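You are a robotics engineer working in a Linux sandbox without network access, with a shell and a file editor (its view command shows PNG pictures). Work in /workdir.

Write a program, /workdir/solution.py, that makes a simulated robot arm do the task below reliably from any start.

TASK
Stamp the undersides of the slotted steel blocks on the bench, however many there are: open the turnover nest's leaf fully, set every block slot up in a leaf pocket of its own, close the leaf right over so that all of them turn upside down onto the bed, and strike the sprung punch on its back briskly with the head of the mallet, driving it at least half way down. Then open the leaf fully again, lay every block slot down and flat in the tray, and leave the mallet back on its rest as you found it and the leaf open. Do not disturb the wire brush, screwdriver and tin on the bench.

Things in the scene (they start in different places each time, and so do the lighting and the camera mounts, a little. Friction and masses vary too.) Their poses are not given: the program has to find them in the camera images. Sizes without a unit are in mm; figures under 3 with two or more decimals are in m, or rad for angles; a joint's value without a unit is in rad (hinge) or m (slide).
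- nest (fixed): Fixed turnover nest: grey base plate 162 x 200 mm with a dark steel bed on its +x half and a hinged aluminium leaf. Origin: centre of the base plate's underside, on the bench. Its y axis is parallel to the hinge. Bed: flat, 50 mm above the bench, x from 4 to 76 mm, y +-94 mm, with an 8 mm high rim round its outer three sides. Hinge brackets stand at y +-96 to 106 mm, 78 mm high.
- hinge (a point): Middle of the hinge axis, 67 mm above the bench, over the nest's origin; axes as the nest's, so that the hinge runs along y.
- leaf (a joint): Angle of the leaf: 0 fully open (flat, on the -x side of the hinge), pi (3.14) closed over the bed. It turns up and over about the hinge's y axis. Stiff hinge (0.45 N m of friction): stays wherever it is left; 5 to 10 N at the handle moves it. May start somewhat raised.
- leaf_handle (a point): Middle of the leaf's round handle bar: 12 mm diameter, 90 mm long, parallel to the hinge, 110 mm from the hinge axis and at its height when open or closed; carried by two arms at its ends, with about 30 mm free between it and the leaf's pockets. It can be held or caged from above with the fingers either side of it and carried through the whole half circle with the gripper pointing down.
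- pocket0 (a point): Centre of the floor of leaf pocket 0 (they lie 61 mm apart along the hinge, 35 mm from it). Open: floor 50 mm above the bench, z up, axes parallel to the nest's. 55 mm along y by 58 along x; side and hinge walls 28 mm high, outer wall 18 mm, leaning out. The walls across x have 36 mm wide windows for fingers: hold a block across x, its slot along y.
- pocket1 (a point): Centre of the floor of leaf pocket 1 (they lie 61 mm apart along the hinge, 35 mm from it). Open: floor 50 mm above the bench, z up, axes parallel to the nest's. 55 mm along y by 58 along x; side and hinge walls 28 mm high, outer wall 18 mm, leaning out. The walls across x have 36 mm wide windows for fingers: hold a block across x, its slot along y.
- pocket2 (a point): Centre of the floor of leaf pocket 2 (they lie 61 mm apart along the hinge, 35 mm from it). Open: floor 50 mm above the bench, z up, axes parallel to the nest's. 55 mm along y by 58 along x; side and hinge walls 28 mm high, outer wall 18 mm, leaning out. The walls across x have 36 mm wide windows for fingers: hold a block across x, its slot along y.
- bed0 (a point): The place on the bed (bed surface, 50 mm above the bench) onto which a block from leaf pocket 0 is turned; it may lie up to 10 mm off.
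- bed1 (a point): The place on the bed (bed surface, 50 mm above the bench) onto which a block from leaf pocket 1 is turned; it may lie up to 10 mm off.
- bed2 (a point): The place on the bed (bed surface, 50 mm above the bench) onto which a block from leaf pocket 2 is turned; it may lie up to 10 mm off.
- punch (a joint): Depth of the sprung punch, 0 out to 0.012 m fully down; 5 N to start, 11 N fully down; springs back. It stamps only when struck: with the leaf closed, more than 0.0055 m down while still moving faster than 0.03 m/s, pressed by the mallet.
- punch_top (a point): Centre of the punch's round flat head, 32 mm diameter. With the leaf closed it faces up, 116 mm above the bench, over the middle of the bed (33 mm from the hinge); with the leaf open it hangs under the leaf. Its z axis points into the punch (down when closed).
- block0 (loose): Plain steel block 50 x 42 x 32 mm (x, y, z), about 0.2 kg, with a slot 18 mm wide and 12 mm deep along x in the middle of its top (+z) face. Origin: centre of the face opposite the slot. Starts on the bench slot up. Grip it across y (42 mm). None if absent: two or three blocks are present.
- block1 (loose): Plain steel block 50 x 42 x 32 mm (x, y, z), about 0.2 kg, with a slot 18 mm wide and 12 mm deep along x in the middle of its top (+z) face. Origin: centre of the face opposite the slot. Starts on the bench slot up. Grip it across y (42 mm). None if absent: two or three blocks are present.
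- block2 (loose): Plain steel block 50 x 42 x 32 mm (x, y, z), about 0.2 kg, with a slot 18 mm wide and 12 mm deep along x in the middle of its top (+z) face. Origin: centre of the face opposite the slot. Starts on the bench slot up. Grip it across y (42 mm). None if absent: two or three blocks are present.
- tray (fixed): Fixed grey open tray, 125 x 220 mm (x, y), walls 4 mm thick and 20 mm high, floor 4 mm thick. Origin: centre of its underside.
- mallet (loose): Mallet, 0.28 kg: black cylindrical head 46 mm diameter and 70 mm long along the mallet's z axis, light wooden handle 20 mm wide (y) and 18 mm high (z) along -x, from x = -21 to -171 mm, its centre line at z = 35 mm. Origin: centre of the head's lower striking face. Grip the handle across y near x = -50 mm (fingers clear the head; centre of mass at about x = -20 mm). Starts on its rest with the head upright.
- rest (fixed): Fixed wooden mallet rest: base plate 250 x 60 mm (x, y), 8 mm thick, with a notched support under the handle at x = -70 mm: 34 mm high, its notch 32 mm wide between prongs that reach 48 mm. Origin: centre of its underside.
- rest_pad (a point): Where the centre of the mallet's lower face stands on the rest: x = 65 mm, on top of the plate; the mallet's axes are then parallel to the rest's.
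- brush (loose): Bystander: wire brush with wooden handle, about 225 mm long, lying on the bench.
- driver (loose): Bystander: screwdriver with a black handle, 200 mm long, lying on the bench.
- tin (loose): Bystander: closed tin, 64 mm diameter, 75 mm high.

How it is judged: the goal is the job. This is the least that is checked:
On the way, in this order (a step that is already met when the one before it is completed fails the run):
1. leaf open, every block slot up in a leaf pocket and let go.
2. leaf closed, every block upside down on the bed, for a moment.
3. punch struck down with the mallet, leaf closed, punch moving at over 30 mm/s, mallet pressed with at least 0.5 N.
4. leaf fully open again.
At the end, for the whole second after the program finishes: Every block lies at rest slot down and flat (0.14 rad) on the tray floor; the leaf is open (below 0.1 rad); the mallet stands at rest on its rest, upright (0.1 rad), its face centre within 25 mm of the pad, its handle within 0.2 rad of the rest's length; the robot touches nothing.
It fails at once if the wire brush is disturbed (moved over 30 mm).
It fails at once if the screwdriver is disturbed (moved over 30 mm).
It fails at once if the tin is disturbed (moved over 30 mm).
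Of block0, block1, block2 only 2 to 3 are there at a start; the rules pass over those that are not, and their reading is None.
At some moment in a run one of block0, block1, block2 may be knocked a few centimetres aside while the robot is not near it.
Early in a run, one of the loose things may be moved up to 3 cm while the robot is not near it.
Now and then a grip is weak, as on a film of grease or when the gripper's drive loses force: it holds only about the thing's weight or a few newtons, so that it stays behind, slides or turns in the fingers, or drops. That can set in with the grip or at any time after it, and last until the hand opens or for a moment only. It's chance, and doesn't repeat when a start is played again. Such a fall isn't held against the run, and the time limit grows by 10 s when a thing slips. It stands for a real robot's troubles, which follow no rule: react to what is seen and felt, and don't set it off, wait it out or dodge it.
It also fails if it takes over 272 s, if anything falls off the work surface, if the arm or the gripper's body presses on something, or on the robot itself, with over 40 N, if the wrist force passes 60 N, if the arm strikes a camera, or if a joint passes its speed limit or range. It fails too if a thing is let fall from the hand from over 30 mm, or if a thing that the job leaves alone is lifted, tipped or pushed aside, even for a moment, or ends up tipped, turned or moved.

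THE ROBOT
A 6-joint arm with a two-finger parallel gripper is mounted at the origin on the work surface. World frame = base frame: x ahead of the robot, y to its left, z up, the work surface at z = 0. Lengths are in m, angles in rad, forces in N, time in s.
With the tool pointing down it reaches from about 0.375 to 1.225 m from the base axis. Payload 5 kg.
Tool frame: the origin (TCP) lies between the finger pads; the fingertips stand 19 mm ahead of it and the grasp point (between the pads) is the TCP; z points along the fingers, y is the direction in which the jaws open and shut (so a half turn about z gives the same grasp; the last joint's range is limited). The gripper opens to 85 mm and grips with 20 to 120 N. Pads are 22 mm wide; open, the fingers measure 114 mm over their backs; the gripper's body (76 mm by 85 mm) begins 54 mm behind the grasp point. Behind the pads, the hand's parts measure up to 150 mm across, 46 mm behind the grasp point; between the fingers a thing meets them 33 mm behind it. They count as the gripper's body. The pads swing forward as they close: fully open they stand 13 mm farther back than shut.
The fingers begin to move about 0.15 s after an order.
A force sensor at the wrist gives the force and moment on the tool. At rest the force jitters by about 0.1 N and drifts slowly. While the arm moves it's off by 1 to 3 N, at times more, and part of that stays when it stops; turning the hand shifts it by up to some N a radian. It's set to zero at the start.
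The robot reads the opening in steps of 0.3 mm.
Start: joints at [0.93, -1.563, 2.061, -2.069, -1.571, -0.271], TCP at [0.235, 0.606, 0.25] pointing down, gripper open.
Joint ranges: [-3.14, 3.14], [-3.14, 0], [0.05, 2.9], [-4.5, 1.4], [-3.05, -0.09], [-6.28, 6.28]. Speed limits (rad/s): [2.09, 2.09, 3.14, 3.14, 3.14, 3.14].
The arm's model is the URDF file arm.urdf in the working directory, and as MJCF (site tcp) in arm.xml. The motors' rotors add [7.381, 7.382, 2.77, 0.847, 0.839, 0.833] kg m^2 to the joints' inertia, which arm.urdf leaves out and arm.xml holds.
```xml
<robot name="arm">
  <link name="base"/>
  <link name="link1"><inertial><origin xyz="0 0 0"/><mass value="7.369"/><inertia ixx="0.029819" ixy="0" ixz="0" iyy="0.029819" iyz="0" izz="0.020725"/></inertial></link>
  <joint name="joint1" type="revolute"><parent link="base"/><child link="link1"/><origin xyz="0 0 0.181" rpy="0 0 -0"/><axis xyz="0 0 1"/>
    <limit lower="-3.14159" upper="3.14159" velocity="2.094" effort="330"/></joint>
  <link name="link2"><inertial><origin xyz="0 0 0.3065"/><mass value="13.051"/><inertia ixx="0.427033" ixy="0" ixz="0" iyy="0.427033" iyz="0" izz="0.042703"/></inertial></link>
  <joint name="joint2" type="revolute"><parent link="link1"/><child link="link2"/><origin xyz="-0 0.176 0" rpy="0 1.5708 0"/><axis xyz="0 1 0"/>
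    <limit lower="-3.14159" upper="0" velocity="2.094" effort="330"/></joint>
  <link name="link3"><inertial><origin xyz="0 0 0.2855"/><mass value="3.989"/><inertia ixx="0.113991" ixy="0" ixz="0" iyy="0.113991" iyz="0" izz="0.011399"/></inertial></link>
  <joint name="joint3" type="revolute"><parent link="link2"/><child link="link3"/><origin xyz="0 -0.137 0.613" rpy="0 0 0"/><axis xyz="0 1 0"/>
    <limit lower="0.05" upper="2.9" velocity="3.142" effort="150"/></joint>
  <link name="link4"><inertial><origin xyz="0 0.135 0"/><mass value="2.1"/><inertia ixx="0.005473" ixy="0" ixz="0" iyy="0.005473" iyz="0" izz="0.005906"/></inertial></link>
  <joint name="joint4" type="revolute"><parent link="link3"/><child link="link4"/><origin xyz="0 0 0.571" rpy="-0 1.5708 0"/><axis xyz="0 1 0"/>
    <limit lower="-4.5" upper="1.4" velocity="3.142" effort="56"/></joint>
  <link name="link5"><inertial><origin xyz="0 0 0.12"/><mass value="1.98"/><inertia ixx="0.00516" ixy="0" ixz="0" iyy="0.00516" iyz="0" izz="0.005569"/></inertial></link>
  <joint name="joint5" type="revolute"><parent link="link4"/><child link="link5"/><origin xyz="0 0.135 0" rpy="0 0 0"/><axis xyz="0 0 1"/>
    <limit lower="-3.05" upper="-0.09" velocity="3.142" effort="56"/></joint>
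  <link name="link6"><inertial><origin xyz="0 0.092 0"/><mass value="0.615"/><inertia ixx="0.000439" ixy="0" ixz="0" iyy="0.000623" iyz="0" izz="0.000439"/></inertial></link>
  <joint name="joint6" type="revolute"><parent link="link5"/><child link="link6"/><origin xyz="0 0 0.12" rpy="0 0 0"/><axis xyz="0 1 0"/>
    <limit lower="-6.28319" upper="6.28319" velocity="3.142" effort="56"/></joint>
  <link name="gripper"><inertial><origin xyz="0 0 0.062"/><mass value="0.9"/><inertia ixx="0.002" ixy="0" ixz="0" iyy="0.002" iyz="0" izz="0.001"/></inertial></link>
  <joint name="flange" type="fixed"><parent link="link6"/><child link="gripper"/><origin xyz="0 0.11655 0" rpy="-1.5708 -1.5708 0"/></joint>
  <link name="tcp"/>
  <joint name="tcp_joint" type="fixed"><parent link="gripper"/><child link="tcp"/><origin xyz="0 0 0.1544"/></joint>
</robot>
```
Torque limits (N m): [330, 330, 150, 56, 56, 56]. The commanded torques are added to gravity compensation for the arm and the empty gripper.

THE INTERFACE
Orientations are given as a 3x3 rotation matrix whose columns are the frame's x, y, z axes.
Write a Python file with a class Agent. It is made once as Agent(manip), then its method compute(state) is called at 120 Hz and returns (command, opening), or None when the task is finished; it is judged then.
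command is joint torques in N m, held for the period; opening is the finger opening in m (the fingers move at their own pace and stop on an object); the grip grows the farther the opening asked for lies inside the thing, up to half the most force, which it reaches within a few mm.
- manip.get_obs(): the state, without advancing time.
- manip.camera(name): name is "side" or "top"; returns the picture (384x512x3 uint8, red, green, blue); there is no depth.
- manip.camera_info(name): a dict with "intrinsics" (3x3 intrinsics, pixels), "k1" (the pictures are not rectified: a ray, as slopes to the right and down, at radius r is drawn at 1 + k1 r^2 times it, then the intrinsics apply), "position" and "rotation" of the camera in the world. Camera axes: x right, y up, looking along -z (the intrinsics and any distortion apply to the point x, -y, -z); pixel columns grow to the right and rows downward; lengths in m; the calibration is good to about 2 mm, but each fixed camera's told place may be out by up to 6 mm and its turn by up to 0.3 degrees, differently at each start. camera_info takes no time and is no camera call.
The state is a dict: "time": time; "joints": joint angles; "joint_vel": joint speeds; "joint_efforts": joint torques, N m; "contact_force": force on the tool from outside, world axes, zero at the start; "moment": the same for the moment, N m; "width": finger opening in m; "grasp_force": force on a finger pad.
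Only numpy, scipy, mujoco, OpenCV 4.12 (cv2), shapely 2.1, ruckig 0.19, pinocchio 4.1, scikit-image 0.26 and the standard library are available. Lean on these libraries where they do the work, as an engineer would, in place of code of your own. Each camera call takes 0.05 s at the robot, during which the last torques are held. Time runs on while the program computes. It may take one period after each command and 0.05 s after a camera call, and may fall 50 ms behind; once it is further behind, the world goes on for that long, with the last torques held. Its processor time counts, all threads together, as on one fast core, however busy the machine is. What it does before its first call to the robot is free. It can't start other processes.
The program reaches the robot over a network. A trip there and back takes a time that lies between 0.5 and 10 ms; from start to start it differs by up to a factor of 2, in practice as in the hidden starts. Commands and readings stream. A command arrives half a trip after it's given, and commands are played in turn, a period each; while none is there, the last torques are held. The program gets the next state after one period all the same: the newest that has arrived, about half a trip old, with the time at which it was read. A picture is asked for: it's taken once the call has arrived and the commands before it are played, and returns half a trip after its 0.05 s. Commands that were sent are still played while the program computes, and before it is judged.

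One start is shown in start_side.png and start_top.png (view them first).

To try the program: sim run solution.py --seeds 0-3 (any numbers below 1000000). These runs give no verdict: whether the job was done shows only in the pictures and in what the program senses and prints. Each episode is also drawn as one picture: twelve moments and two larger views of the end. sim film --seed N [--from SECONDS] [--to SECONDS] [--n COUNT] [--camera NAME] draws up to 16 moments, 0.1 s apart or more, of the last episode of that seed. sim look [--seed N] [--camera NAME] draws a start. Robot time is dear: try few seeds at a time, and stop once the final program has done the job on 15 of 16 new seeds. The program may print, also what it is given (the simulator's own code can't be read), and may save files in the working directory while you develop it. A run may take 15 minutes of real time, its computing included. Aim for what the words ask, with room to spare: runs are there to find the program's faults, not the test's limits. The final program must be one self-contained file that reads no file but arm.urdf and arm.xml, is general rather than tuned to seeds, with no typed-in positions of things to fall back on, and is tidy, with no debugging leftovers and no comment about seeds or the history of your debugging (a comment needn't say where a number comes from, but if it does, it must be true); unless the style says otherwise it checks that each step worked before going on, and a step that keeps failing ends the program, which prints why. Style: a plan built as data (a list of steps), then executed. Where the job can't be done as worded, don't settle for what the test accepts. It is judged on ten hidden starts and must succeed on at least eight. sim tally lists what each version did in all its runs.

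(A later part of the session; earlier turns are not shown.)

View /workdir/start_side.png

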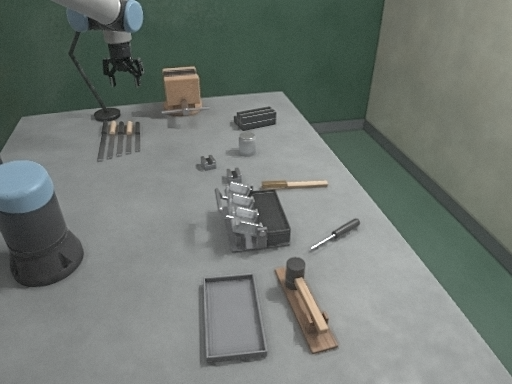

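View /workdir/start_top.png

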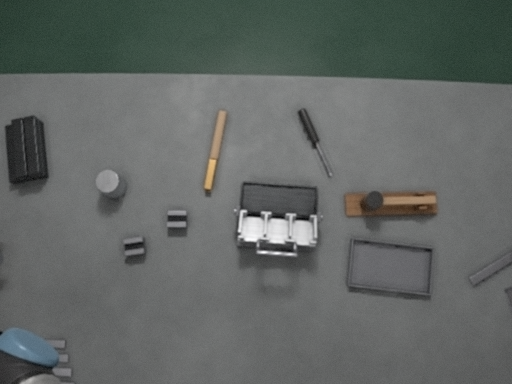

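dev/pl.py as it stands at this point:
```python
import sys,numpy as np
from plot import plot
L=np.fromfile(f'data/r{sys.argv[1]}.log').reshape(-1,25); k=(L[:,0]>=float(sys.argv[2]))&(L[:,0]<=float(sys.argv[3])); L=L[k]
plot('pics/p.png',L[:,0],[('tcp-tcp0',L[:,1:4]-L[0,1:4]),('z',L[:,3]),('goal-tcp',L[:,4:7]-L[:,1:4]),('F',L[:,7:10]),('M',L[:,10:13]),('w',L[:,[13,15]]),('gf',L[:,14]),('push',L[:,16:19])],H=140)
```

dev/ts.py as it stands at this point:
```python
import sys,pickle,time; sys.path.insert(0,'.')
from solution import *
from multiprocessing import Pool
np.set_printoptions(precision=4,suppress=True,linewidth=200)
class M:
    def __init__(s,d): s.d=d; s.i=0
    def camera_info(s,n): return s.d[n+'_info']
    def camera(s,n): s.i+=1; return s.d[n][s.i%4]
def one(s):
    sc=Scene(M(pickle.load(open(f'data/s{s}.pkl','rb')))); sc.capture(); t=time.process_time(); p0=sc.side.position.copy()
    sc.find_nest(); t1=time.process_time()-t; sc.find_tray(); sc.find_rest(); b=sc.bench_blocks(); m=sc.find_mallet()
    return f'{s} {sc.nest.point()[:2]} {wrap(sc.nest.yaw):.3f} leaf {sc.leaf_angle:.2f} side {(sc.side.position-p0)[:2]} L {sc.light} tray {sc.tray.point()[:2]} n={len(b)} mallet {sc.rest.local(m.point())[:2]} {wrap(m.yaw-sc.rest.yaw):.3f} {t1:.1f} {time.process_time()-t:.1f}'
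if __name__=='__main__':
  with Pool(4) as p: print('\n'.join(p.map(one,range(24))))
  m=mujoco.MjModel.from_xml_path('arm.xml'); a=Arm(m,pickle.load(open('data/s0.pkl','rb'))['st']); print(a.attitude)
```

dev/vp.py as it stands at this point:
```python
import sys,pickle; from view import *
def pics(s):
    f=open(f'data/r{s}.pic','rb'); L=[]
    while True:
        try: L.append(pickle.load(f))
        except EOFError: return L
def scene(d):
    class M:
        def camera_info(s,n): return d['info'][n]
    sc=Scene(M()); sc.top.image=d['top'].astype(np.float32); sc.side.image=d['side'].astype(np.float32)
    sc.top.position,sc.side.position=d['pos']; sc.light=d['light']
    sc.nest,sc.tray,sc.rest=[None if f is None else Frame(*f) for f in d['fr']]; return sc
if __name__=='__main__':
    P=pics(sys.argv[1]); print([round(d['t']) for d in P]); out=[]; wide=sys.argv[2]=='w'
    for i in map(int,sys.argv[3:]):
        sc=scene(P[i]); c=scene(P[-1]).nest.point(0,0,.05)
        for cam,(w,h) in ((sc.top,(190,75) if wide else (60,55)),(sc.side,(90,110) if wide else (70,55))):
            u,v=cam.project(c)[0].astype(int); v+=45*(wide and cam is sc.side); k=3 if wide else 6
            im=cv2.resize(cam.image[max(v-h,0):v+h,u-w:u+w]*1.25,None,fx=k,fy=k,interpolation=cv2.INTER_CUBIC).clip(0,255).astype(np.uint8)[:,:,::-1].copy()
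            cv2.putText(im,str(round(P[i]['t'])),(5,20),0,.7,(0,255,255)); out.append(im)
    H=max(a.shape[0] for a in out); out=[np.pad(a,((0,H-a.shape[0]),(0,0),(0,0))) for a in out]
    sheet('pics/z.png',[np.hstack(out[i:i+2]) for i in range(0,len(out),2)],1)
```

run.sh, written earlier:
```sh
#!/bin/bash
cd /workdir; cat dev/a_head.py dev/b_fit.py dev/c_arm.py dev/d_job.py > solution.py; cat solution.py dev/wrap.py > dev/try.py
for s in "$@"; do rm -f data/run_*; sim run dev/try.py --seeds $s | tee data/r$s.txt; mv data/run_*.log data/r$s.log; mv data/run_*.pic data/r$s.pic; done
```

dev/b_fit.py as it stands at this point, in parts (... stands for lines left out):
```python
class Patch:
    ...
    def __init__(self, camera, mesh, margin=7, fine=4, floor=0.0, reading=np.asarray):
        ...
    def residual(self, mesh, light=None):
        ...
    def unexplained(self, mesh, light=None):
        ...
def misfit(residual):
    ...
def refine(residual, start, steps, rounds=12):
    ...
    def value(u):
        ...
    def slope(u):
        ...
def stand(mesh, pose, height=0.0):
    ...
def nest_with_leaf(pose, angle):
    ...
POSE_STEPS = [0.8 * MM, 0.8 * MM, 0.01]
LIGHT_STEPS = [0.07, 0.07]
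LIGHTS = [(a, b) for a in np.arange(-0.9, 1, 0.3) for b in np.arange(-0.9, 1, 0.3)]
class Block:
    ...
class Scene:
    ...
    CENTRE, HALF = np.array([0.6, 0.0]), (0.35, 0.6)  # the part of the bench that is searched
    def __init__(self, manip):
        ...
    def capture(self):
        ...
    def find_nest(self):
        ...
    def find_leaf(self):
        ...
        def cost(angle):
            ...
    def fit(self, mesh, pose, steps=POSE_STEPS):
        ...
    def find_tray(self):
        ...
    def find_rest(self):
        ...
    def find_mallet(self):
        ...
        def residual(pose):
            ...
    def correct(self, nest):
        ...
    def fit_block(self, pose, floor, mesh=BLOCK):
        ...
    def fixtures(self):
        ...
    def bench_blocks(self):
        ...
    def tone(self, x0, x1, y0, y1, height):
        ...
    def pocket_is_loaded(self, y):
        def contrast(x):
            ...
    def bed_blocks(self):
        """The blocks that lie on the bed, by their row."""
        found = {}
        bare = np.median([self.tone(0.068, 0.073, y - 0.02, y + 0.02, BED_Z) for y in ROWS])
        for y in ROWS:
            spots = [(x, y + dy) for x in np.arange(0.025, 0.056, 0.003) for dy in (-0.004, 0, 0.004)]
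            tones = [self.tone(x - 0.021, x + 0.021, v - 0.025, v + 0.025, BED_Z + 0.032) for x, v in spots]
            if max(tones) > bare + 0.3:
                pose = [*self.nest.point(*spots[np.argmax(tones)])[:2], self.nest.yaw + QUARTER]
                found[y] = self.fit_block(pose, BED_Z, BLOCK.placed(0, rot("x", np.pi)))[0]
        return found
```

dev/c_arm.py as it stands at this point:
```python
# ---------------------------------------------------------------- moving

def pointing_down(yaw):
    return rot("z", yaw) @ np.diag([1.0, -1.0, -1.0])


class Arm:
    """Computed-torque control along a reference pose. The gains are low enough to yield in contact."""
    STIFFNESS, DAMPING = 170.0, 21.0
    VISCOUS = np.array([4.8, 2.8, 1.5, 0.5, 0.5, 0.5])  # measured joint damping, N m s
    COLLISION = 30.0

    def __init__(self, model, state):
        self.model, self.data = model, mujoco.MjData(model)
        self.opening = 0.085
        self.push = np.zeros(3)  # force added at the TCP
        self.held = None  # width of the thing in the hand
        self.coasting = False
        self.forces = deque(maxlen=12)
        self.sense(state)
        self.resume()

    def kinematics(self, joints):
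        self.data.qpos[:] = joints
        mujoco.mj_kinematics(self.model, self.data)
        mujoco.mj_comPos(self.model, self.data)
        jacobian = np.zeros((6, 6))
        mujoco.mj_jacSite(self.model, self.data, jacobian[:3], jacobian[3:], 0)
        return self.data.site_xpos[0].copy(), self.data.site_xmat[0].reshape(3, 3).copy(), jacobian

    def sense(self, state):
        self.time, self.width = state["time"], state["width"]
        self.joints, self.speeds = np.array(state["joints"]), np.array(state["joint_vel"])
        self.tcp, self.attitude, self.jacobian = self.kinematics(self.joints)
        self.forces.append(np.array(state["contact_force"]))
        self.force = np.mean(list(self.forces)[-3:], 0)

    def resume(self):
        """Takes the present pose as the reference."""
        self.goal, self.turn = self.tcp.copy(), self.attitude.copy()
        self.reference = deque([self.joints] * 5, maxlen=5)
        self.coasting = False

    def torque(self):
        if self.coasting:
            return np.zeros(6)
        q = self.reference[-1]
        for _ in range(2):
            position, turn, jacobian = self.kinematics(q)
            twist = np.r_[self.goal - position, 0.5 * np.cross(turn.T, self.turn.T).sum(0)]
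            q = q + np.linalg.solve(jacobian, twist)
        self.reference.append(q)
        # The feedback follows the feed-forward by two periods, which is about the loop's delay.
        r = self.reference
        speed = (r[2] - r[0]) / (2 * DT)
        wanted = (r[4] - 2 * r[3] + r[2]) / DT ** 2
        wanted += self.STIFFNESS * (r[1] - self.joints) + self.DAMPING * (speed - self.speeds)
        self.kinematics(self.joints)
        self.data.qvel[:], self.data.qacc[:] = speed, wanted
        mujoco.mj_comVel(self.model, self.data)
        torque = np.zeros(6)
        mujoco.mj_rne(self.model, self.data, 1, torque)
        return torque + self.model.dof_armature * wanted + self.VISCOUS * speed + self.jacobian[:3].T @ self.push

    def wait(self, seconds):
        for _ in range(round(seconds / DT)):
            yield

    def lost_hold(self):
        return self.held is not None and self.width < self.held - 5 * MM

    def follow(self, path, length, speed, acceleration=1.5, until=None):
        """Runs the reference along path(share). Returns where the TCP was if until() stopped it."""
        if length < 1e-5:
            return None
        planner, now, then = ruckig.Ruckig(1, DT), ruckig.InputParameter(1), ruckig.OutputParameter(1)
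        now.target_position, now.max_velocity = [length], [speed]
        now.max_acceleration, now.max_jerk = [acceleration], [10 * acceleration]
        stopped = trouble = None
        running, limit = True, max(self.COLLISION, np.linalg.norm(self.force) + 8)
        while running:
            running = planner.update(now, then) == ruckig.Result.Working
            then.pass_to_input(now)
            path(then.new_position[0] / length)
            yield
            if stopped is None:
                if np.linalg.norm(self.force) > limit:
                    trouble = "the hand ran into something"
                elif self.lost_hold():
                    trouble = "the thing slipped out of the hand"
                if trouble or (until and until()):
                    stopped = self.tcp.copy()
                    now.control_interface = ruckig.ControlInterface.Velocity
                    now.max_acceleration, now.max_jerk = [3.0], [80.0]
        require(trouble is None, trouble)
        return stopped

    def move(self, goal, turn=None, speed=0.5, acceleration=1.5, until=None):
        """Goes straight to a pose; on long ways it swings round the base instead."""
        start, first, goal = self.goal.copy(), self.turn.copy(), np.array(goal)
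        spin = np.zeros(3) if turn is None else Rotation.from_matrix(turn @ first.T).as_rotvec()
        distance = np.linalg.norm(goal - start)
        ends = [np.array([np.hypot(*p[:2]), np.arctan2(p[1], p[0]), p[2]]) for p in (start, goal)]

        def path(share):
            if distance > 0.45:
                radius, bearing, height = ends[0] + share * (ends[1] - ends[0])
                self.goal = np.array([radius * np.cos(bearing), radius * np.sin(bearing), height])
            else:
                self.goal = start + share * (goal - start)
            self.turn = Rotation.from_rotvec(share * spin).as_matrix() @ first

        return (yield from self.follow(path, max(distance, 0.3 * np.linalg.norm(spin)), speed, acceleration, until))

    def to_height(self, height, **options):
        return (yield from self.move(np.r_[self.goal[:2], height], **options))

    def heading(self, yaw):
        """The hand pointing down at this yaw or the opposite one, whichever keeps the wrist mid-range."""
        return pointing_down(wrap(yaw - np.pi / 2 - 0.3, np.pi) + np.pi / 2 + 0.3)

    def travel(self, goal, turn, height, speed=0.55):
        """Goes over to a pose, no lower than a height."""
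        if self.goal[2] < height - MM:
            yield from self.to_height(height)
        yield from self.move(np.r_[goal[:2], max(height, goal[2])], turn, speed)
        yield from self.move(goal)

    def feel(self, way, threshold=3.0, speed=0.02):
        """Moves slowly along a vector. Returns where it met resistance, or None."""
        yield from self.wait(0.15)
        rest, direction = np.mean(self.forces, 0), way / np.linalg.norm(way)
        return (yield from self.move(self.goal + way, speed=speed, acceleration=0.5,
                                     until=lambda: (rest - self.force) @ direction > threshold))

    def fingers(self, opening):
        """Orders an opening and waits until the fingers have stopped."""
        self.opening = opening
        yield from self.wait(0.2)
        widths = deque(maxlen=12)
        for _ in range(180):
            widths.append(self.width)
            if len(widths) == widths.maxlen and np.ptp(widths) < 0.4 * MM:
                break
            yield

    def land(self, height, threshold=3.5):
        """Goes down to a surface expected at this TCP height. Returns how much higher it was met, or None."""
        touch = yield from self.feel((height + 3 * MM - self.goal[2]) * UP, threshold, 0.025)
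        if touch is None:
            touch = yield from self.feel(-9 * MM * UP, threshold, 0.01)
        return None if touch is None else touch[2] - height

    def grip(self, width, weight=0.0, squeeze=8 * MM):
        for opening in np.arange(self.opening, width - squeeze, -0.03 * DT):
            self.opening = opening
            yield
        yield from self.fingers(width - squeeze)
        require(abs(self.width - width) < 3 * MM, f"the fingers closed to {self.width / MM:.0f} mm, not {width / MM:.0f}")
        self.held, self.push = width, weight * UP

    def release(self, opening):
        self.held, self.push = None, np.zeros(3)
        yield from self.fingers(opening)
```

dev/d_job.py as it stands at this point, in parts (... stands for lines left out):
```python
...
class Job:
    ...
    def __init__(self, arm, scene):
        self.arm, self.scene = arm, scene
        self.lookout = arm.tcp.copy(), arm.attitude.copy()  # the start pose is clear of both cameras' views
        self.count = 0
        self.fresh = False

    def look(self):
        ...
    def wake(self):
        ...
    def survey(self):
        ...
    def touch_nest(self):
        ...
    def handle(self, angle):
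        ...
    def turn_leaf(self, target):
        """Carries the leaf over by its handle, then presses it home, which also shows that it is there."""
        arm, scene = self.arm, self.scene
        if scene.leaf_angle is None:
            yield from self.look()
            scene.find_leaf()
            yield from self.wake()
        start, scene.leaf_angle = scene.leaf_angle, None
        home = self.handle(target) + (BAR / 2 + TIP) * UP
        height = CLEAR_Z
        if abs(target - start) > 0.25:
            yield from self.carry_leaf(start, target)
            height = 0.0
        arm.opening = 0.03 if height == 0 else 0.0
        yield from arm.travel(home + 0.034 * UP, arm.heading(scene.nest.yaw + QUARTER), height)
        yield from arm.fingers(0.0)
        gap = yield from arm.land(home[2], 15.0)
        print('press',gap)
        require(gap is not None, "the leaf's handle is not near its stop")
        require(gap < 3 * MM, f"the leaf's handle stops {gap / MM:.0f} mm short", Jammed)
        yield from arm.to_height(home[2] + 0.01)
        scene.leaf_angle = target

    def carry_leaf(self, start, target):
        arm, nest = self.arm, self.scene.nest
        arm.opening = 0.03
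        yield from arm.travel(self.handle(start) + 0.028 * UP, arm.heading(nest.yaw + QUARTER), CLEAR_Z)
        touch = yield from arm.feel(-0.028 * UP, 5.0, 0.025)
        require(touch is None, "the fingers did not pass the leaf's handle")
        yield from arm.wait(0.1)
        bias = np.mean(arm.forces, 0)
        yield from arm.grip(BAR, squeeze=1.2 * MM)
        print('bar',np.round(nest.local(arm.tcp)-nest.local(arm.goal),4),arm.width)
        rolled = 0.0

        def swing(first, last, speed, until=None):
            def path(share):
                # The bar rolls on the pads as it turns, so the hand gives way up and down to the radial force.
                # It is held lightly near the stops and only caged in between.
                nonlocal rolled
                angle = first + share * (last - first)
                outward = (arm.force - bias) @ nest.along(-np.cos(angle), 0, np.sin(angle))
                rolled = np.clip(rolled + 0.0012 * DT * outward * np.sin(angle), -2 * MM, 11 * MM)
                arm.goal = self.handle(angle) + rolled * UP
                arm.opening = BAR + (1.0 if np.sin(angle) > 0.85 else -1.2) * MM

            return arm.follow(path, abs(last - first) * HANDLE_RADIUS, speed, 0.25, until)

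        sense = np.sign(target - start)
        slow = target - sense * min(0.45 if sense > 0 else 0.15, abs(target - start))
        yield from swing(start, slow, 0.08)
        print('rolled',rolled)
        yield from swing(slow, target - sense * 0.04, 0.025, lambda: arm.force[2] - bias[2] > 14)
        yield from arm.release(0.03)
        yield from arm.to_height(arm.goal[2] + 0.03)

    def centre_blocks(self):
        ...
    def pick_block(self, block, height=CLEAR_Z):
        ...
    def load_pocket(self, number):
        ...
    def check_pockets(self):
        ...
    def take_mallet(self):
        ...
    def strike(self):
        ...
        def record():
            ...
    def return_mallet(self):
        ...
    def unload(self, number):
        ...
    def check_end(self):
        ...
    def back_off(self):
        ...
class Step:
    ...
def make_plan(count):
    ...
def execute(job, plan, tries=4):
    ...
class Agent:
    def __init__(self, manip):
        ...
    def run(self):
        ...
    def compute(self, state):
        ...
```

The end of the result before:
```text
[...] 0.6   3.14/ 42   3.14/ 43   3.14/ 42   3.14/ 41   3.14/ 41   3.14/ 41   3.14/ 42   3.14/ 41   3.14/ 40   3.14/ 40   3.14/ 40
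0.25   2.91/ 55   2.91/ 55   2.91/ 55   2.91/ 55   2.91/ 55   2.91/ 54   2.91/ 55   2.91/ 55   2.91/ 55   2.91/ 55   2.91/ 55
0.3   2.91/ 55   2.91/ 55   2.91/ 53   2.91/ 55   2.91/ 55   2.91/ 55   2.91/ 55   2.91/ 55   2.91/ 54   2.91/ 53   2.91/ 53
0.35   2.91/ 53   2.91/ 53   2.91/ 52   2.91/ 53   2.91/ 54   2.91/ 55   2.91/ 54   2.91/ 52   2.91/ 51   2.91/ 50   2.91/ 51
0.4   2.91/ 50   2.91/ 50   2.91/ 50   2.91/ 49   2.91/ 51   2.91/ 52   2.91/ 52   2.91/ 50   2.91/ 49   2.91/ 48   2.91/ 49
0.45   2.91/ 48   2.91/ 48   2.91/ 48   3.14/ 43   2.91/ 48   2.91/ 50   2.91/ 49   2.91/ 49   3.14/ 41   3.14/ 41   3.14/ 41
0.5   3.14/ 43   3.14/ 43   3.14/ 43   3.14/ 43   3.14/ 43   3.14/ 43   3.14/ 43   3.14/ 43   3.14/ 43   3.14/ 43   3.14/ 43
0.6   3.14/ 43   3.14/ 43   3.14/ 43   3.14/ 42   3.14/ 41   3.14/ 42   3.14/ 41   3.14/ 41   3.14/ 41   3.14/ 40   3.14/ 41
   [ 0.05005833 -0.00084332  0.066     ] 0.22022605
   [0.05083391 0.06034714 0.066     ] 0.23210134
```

```bash
cd /workdir; python - <<'E'
s=open('dev/b_fit.py').read()
s=s.replace("bare = np.median([self.tone(0.068, 0.073, y - 0.02, y + 0.02, BED_Z) for y in ROWS])","bare = np.percentile(brightness(self.top.plan_view(BED_Z, self.nest.point(0.04), (0.035, 0.09), self.nest.yaw)), 20)")
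s=s.replace("bare + 0.3","bare + 0.4")
open('dev/b_fit.py','w').write(s)
s=open('dev/c_arm.py').read()
s=s.replace("[10 * acceleration]","[np.pi ** 2 * acceleration]  # round figures can trip Ruckig's solver")
open('dev/c_arm.py','w').write(s)
s=open('dev/d_job.py').read()
s=s.replace('''        yield from swing(start, slow, 0.08)
        print('rolled',rolled)
''','''        if sense > 0 and start < TIPPING[0] and not self.turned_over:
            yield from swing(start, TIPPING[0], 0.1)
            yield from swing(*TIPPING, 0.025)
            start, self.turned_over = TIPPING[1], True
        yield from swing(start, slow, 0.1)
''').replace("self.fresh = False","self.turned_over = False").replace("min(0.45 if sense > 0 else 0.15","min(0.33 if sense > 0 else 0.12")
s=s.replace('''        require(gap < 3 * MM, f"the leaf's handle stops {gap / MM:.0f} mm short", Jammed)
        yield from arm.to_height(home[2] + 0.01)
        scene.leaf_angle = target
''','''        yield from arm.to_height(arm.goal[2] + 0.01)
        scene.leaf_angle = abs(target - np.arcsin(max(gap, 0) / HANDLE_RADIUS))
        require(gap < 3 * MM, f"the leaf's handle stops {gap / MM:.0f} mm short", Jammed)
''').replace("abs(target - start) > 0.25","abs(target - start) > 0.3")
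open('dev/d_job.py','w').write(s)
s=open('dev/a_head.py').read()
s=s.replace("CLEAR_Z =","TIPPING = (1.85, 2.3)  # leaf angles between which the blocks tip out; passed slowly, they fly less far\nCLEAR_Z =")
open('dev/a_head.py','w').write(s)
E
dev/run.sh 1 2
```

```text
seed 1: ran (200.22 s, 5.07 s of it while the program computed)
  peaks (forces smoothed over 0.04 s; joint_speed as a share of its limit): {'wrist_N': 36.38, 'joint_speed': 0.86}
  printed:
      3.4 s  survey the bench: done
    bed z 0.06899942942623599
    touch [[0.045, 0.0774, 0.072], [0.045, -0.0978, 0.072]] [[0.0701, 0.0659, 0.0718], [0.0701, -0.066, 0.072]] corr [ 0.0051 -0.0102 -0.0006]
     15.1 s  touch the nest: done
    press -0.00032198700889218834
     20.3 s  open the leaf: done
    free [-0.061, 0.0, 0.061] blocks 3
    insert 0 4.285119528969761e-05
     32.7 s  load block 1: done
    free [-0.061, 0.0] blocks 2
    insert 0 0.0001075468587695555
     45.1 s  load block 2: done
    free [-0.061] blocks 1
    insert 0 -0.00025294515494785064
     57.6 s  load block 3: done
     60.3 s  check the pockets: done
    bar [-0.0002 -0.     -0.    ] 0.011115
    press 0.024516366052642458
     73.9 s  close the leaf: the leaf's handle stops 25 mm short
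    bar [-0.0003  0.      0.0001] 0.011115
    press -0.00031810114034858117
     86.2 s  reopen the leaf: done
    bed [(array([ 0.0468, -0.0602,  0.066 ]), np.float64(0.027)), (array([ 0.0507, -0.0013,  0.066 ]), np.float64(0.004)), (array([0.0457, 0.0591, 0.066 ]), np.float64(-0.068))]
    104.5 s  centre the blocks on the bed: done
    bar [-0.0002  0.      0.    ] 0.011115
    press -0.0003121312727532577
    118.1 s  close the leaf: done
    mallet [0.0658 0.0017 0.    ] -0.0008260232922321364
    127.3 s  take the mallet: done
    punch 0.0001703058437197147
    [[-0.0011, 0.1899, -0.6276], [0.002, 0.176, 1.7766], [0.0047, 0.1404, 4.1907], [0.0068, 0.1111, 3.9966], [0.0083, 0.0687, 4.8034], [0.0092, 0.0426, 6.0899], [0.0096, 0.0161, 7.3237], [0.0097, 0.0068, 7.8721], [0.0097, -0.0042, 9.1698], [0.0096, -0.0068, 8.9558], [0.0095, -0.0208, 8.4195], [0.0091, -0.0295, 7.7149]]
    again 4.80336182322183e-05
    133.2 s  strike the punch: done
    rest 0.00031035663073316483
    137.6 s  put the mallet back: done
    bar [-0.0002 -0.      0.    ] 0.011115
    press -0.00033099987825707666
    150.8 s  open the leaf again: done
    bed [(array([ 0.036 , -0.0599,  0.066 ]), np.float64(0.002)), (array([0.0363, 0.0001, 0.066 ]), np.float64(-0.001)), (array([0.0364, 0.0615, 0.066 ]), np.float64(0.005))]
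    tray -7.87874511593012e-06
    163.1 s  unload block 1: done
    bed [(array([0.0361, 0.0004, 0.066 ]), np.float64(0.005)), (array([0.0364, 0.0614, 0.066 ]), np.float64(0.001))]
       [grip weak t=171.26 g=30.8 w=0.0416 z=0.078]
       [grip ok/over t=171.33 g=58.7 w=0.0405 z=0.083]
    tray 0.005282747467905191
    175.1 s  unload block 2: done
    bed [(array([0.0357, 0.0615, 0.066 ]), np.float64(0.004))]
       [grip weak t=182.96 g=8.0 w=0.0419 z=0.077]
    183.3 s  unload block 3: the thing slipped out of the hand
       [grip ok/over t=183.35 g=0.0 w=0.0339 z=0.123]
    bed [(array([0.0369, 0.0614, 0.066 ]), np.float64(0.006))]
    tray 7.543078055335939e-05
    195.6 s  unload block 3: done
    mallet [0.0653 0.0003 0.    ] -0.005016566193907224
    198.9 s  check the result: done
    Finished: 3 blocks stamped and laid in the tray.
seed 1 drawn, picture: /workdir/pics/film_33_1.png
1 run
seed 2: ran (175.02 s, 3.74 s of it while the program computed)
  peaks (forces smoothed over 0.04 s; joint_speed as a share of its limit): {'wrist_N': 22.17, 'joint_speed': 0.75}
  printed:
      2.7 s  survey the bench: done
    bed z 0.06900871130718494
    touch [[0.045, 0.086, 0.072], [0.045, -0.0892, 0.072]] [[0.0591, 0.066, 0.0719], [0.0594, -0.066, 0.072]] corr [-0.0057 -0.0017  0.0024]
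     13.3 s  touch the nest: done
    bar [0.0001 0.     0.    ] 0.011115
    press -0.0003148490957491368
     23.6 s  open the leaf: done
    free [-0.061, 0.0, 0.061] blocks 2
    insert 0 0.0003289428615601553
     35.8 s  load block 1: done
    free [-0.061, 0.0] blocks 1
    insert 0 0.0001585398114277714
     48.2 s  load block 2: done
     50.8 s  check the pockets: done
    bar [-0.0001  0.      0.0001] 0.011115
    press 0.024849191524701914
     64.5 s  close the leaf: the leaf's handle stops 25 mm short
    bar [-0.0003 -0.0001  0.    ] 0.011115
    press -0.0003177800304225431
     76.7 s  reopen the leaf: done
    bed [(array([0.0501, 0.0014, 0.066 ]), np.float64(0.041)), (array([0.0405, 0.0665, 0.066 ]), np.float64(-0.17))]
     90.8 s  centre the blocks on the bed: done
    bar [-0.0002  0.     -0.    ] 0.011115
    press -0.0002906001004553127
    104.5 s  close the leaf: done
    mallet [0.0655 0.0004 0.    ] -0.004826538790463353
    113.6 s  take the mallet: done
    punch 0.00013987526146369555
    [[-0.0012, 0.1904, -0.2513], [0.0019, 0.178, 1.4547], [0.0046, 0.1422, 3.4137], [0.0068, 0.1079, 3.7491], [0.0082, 0.0698, 4.6512], [0.0091, 0.0403, 5.5778], [0.0095, 0.0169, 6.8928], [0.0096, 0.0049, 7.6823], [0.0096, -0.0011, 8.9675], [0.0096, -0.0071, 8.9637], [0.0094, -0.0145, 8.3032], [0.009, -0.0307, 7.7358]]
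    again 7.478138361108333e-05
    119.4 s  strike the punch: done
    rest 0.0002651014844159555
    123.8 s  put the mallet back: done
    bar [-0.0002  0.      0.0001] 0.011115
    press -0.0003252560308746877
    137.0 s  open the leaf again: done
    bed [(array([ 0.0355, -0.    ,  0.066 ]), np.float64(0.003)), (array([0.0349, 0.0619, 0.066 ]), np.float64(-0.007))]
       [grip weak t=144.61 g=9.5 w=0.0419 z=0.077]
    145.0 s  unload block 1: the thing slipped out of the hand
       [grip ok/over t=145.00 g=0.0 w=0.0339 z=0.123]
    bed [(array([ 0.0365, -0.0002,  0.066 ]), np.float64(0.004)), (array([0.0349, 0.0619, 0.066 ]), np.float64(-0.007))]
    tray 0.00014435720329830648
    157.6 s  unload block 1: done
    bed [(array([0.0348, 0.061 , 0.066 ]), np.float64(-0.011))]
    tray 0.0002352804169195588
    170.2 s  unload block 2: done
    mallet [0.0654 0.0003 0.    ] -0.004592471336199999
    173.7 s  check the result: done
    Finished: 2 blocks stamped and laid in the tray.
seed 2 drawn, picture: /workdir/pics/film_34_2.png
1 run
```

View /workdir/pics/film_33_1.png

```bash
cd /workdir; python dev/pl.py 1 125 137
```

View /workdir/pics/p.png

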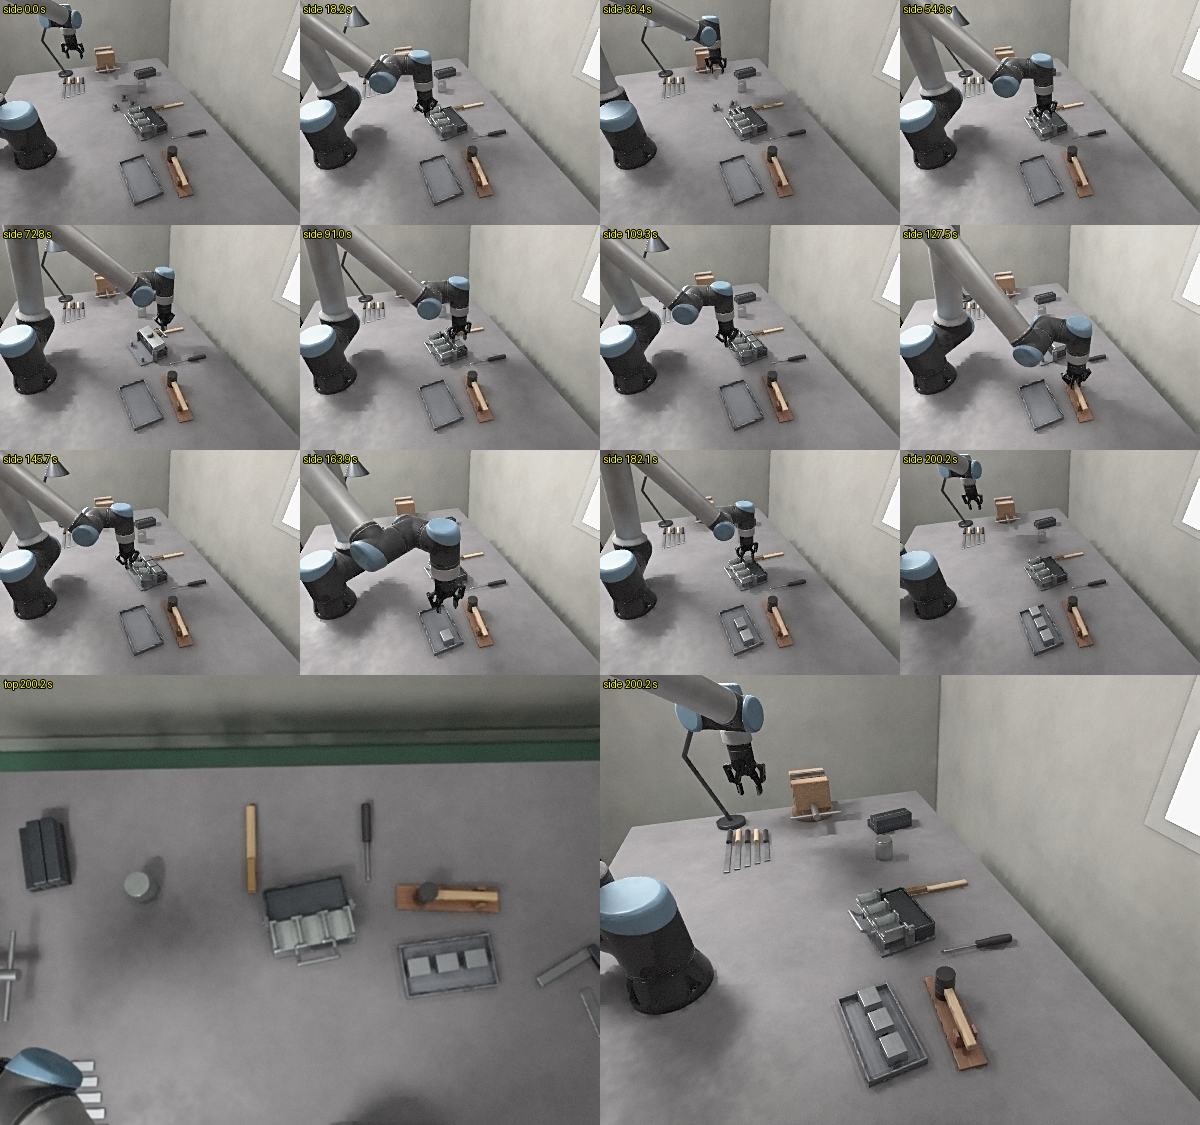

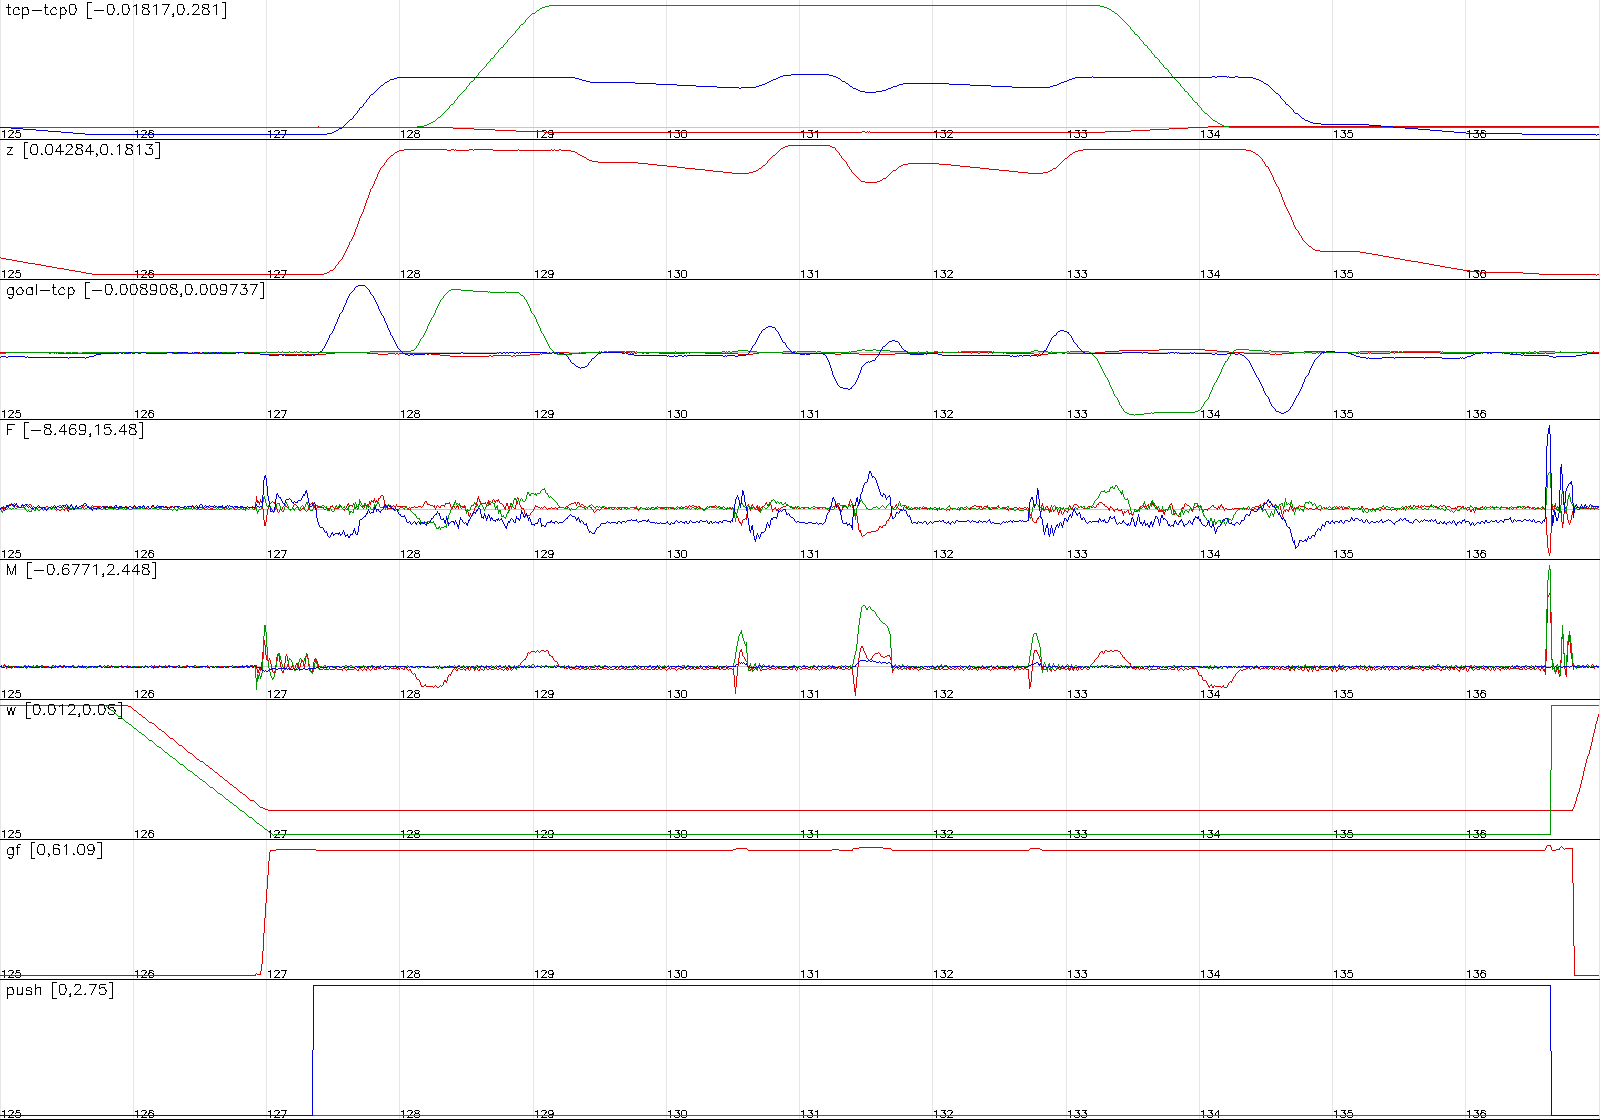

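```bash
cd /workdir; cat > dev/k.py <<'E'
from ts import *
def one(s):
    sc=Scene(M(pickle.load(open(f'data/s{s}.pkl','rb')))); sc.capture(); sc.find_nest(); sc.find_tray(); o=[]
    for b in sc.bench_blocks()[:2]:
        m=stand(BLOCK,(*b.centre[:2],b.yaw),.016); P=Patch(sc.side,m,4)
        p,_=refine(lambda p:P.residual(m.placed((p[0],0,p[1]),np.eye(3)),sc.light),[0,0],[.001,.001]); o.append(p*1e3)
    m=stand(TRAY,(sc.tray.x,sc.tray.y,sc.tray.yaw)); P=Patch(sc.side,m,6)
    p,_=refine(lambda p:P.residual(m.placed((p[0],0,p[1]),np.eye(3)),sc.light),[0,0],[.001,.001]); o.append(p*1e3)
    return np.concatenate(o).round(1)
with Pool(4) as p: print(np.array(p.map(one,range(12))))
m=mujoco.MjModel.from_xml_path('arm.xml'); st=pickle.load(open('data/s0.pkl','rb'))['st']
for r,b in ((.42,.3),(.42,.8),(.55,.6)):
    a=Arm(m,st); rad=np.array([np.cos(b),np.sin(b),0]); Q=[]
    def go(g):
        for _ in g: a.torque(); Q.append(a.reference[-1])
    go(a.move(r*rad+.1*UP,a.heading(b+QUARTER))); n=len(Q)
    go(a.move(r*rad+.03*UP,Rotation.from_rotvec(-1.15*rad).as_matrix()@a.turn,speed=.3))
    a.kinematics(Q[-1]); print(Q[n],Q[-1],np.abs(np.diff(Q[n:],axis=0)).max(0)*120,'\n',a.data.xpos[3:8].round(3).tolist())
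E
OMP_NUM_THREADS=1 python dev/k.py; python dev/vp.py 1 w 9 10 12
```

View /workdir/pics/z.png

```text
[0, 23, 35, 47, 60, 89, 121, 153, 166, 178, 186, 198]
multiprocessing.pool.RemoteTraceback: 
"""
Traceback (most recent call last):
  File "/workdir/dev/k.py", line 4, in one
    for b in sc.bench_blocks()[:2]:
             ~~~~~~~~~~~~~~~^^
  File "/workdir/solution.py", line 486, in bench_blocks
    if score > 0.55 and min(f.distance(Point(pose[:2])) for f in self.fixtures()) > 0.012:
                                                                 ~~~~~~~~~~~~~^^
  File "/workdir/solution.py", line 480, in fixtures
    self.rest.outline(-0.125, 0.125, -0.03, 0.03)]
    ^^^^^^^^^^^^^^^^^
AttributeError: 'NoneType' object has no attribute 'outline'
"""

The above exception was the direct cause of the following exception:

Traceback (most recent call last):
  File "/workdir/dev/k.py", line 10, in <module>
    with Pool(4) as p: print(np.array(p.map(one,range(12))))
                                      ~~~~~^^^^^^^^^^^^^^^
AttributeError: 'NoneType' object has no attribute 'outline'
Traceback (most recent call last):
  File "/workdir/dev/vp.py", line 16, in <module>
    sc=scene(P[i]); c=scene(P[-1]).nest.point(0,0,.05)
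             ~^^^
IndexError: list index out of range
```

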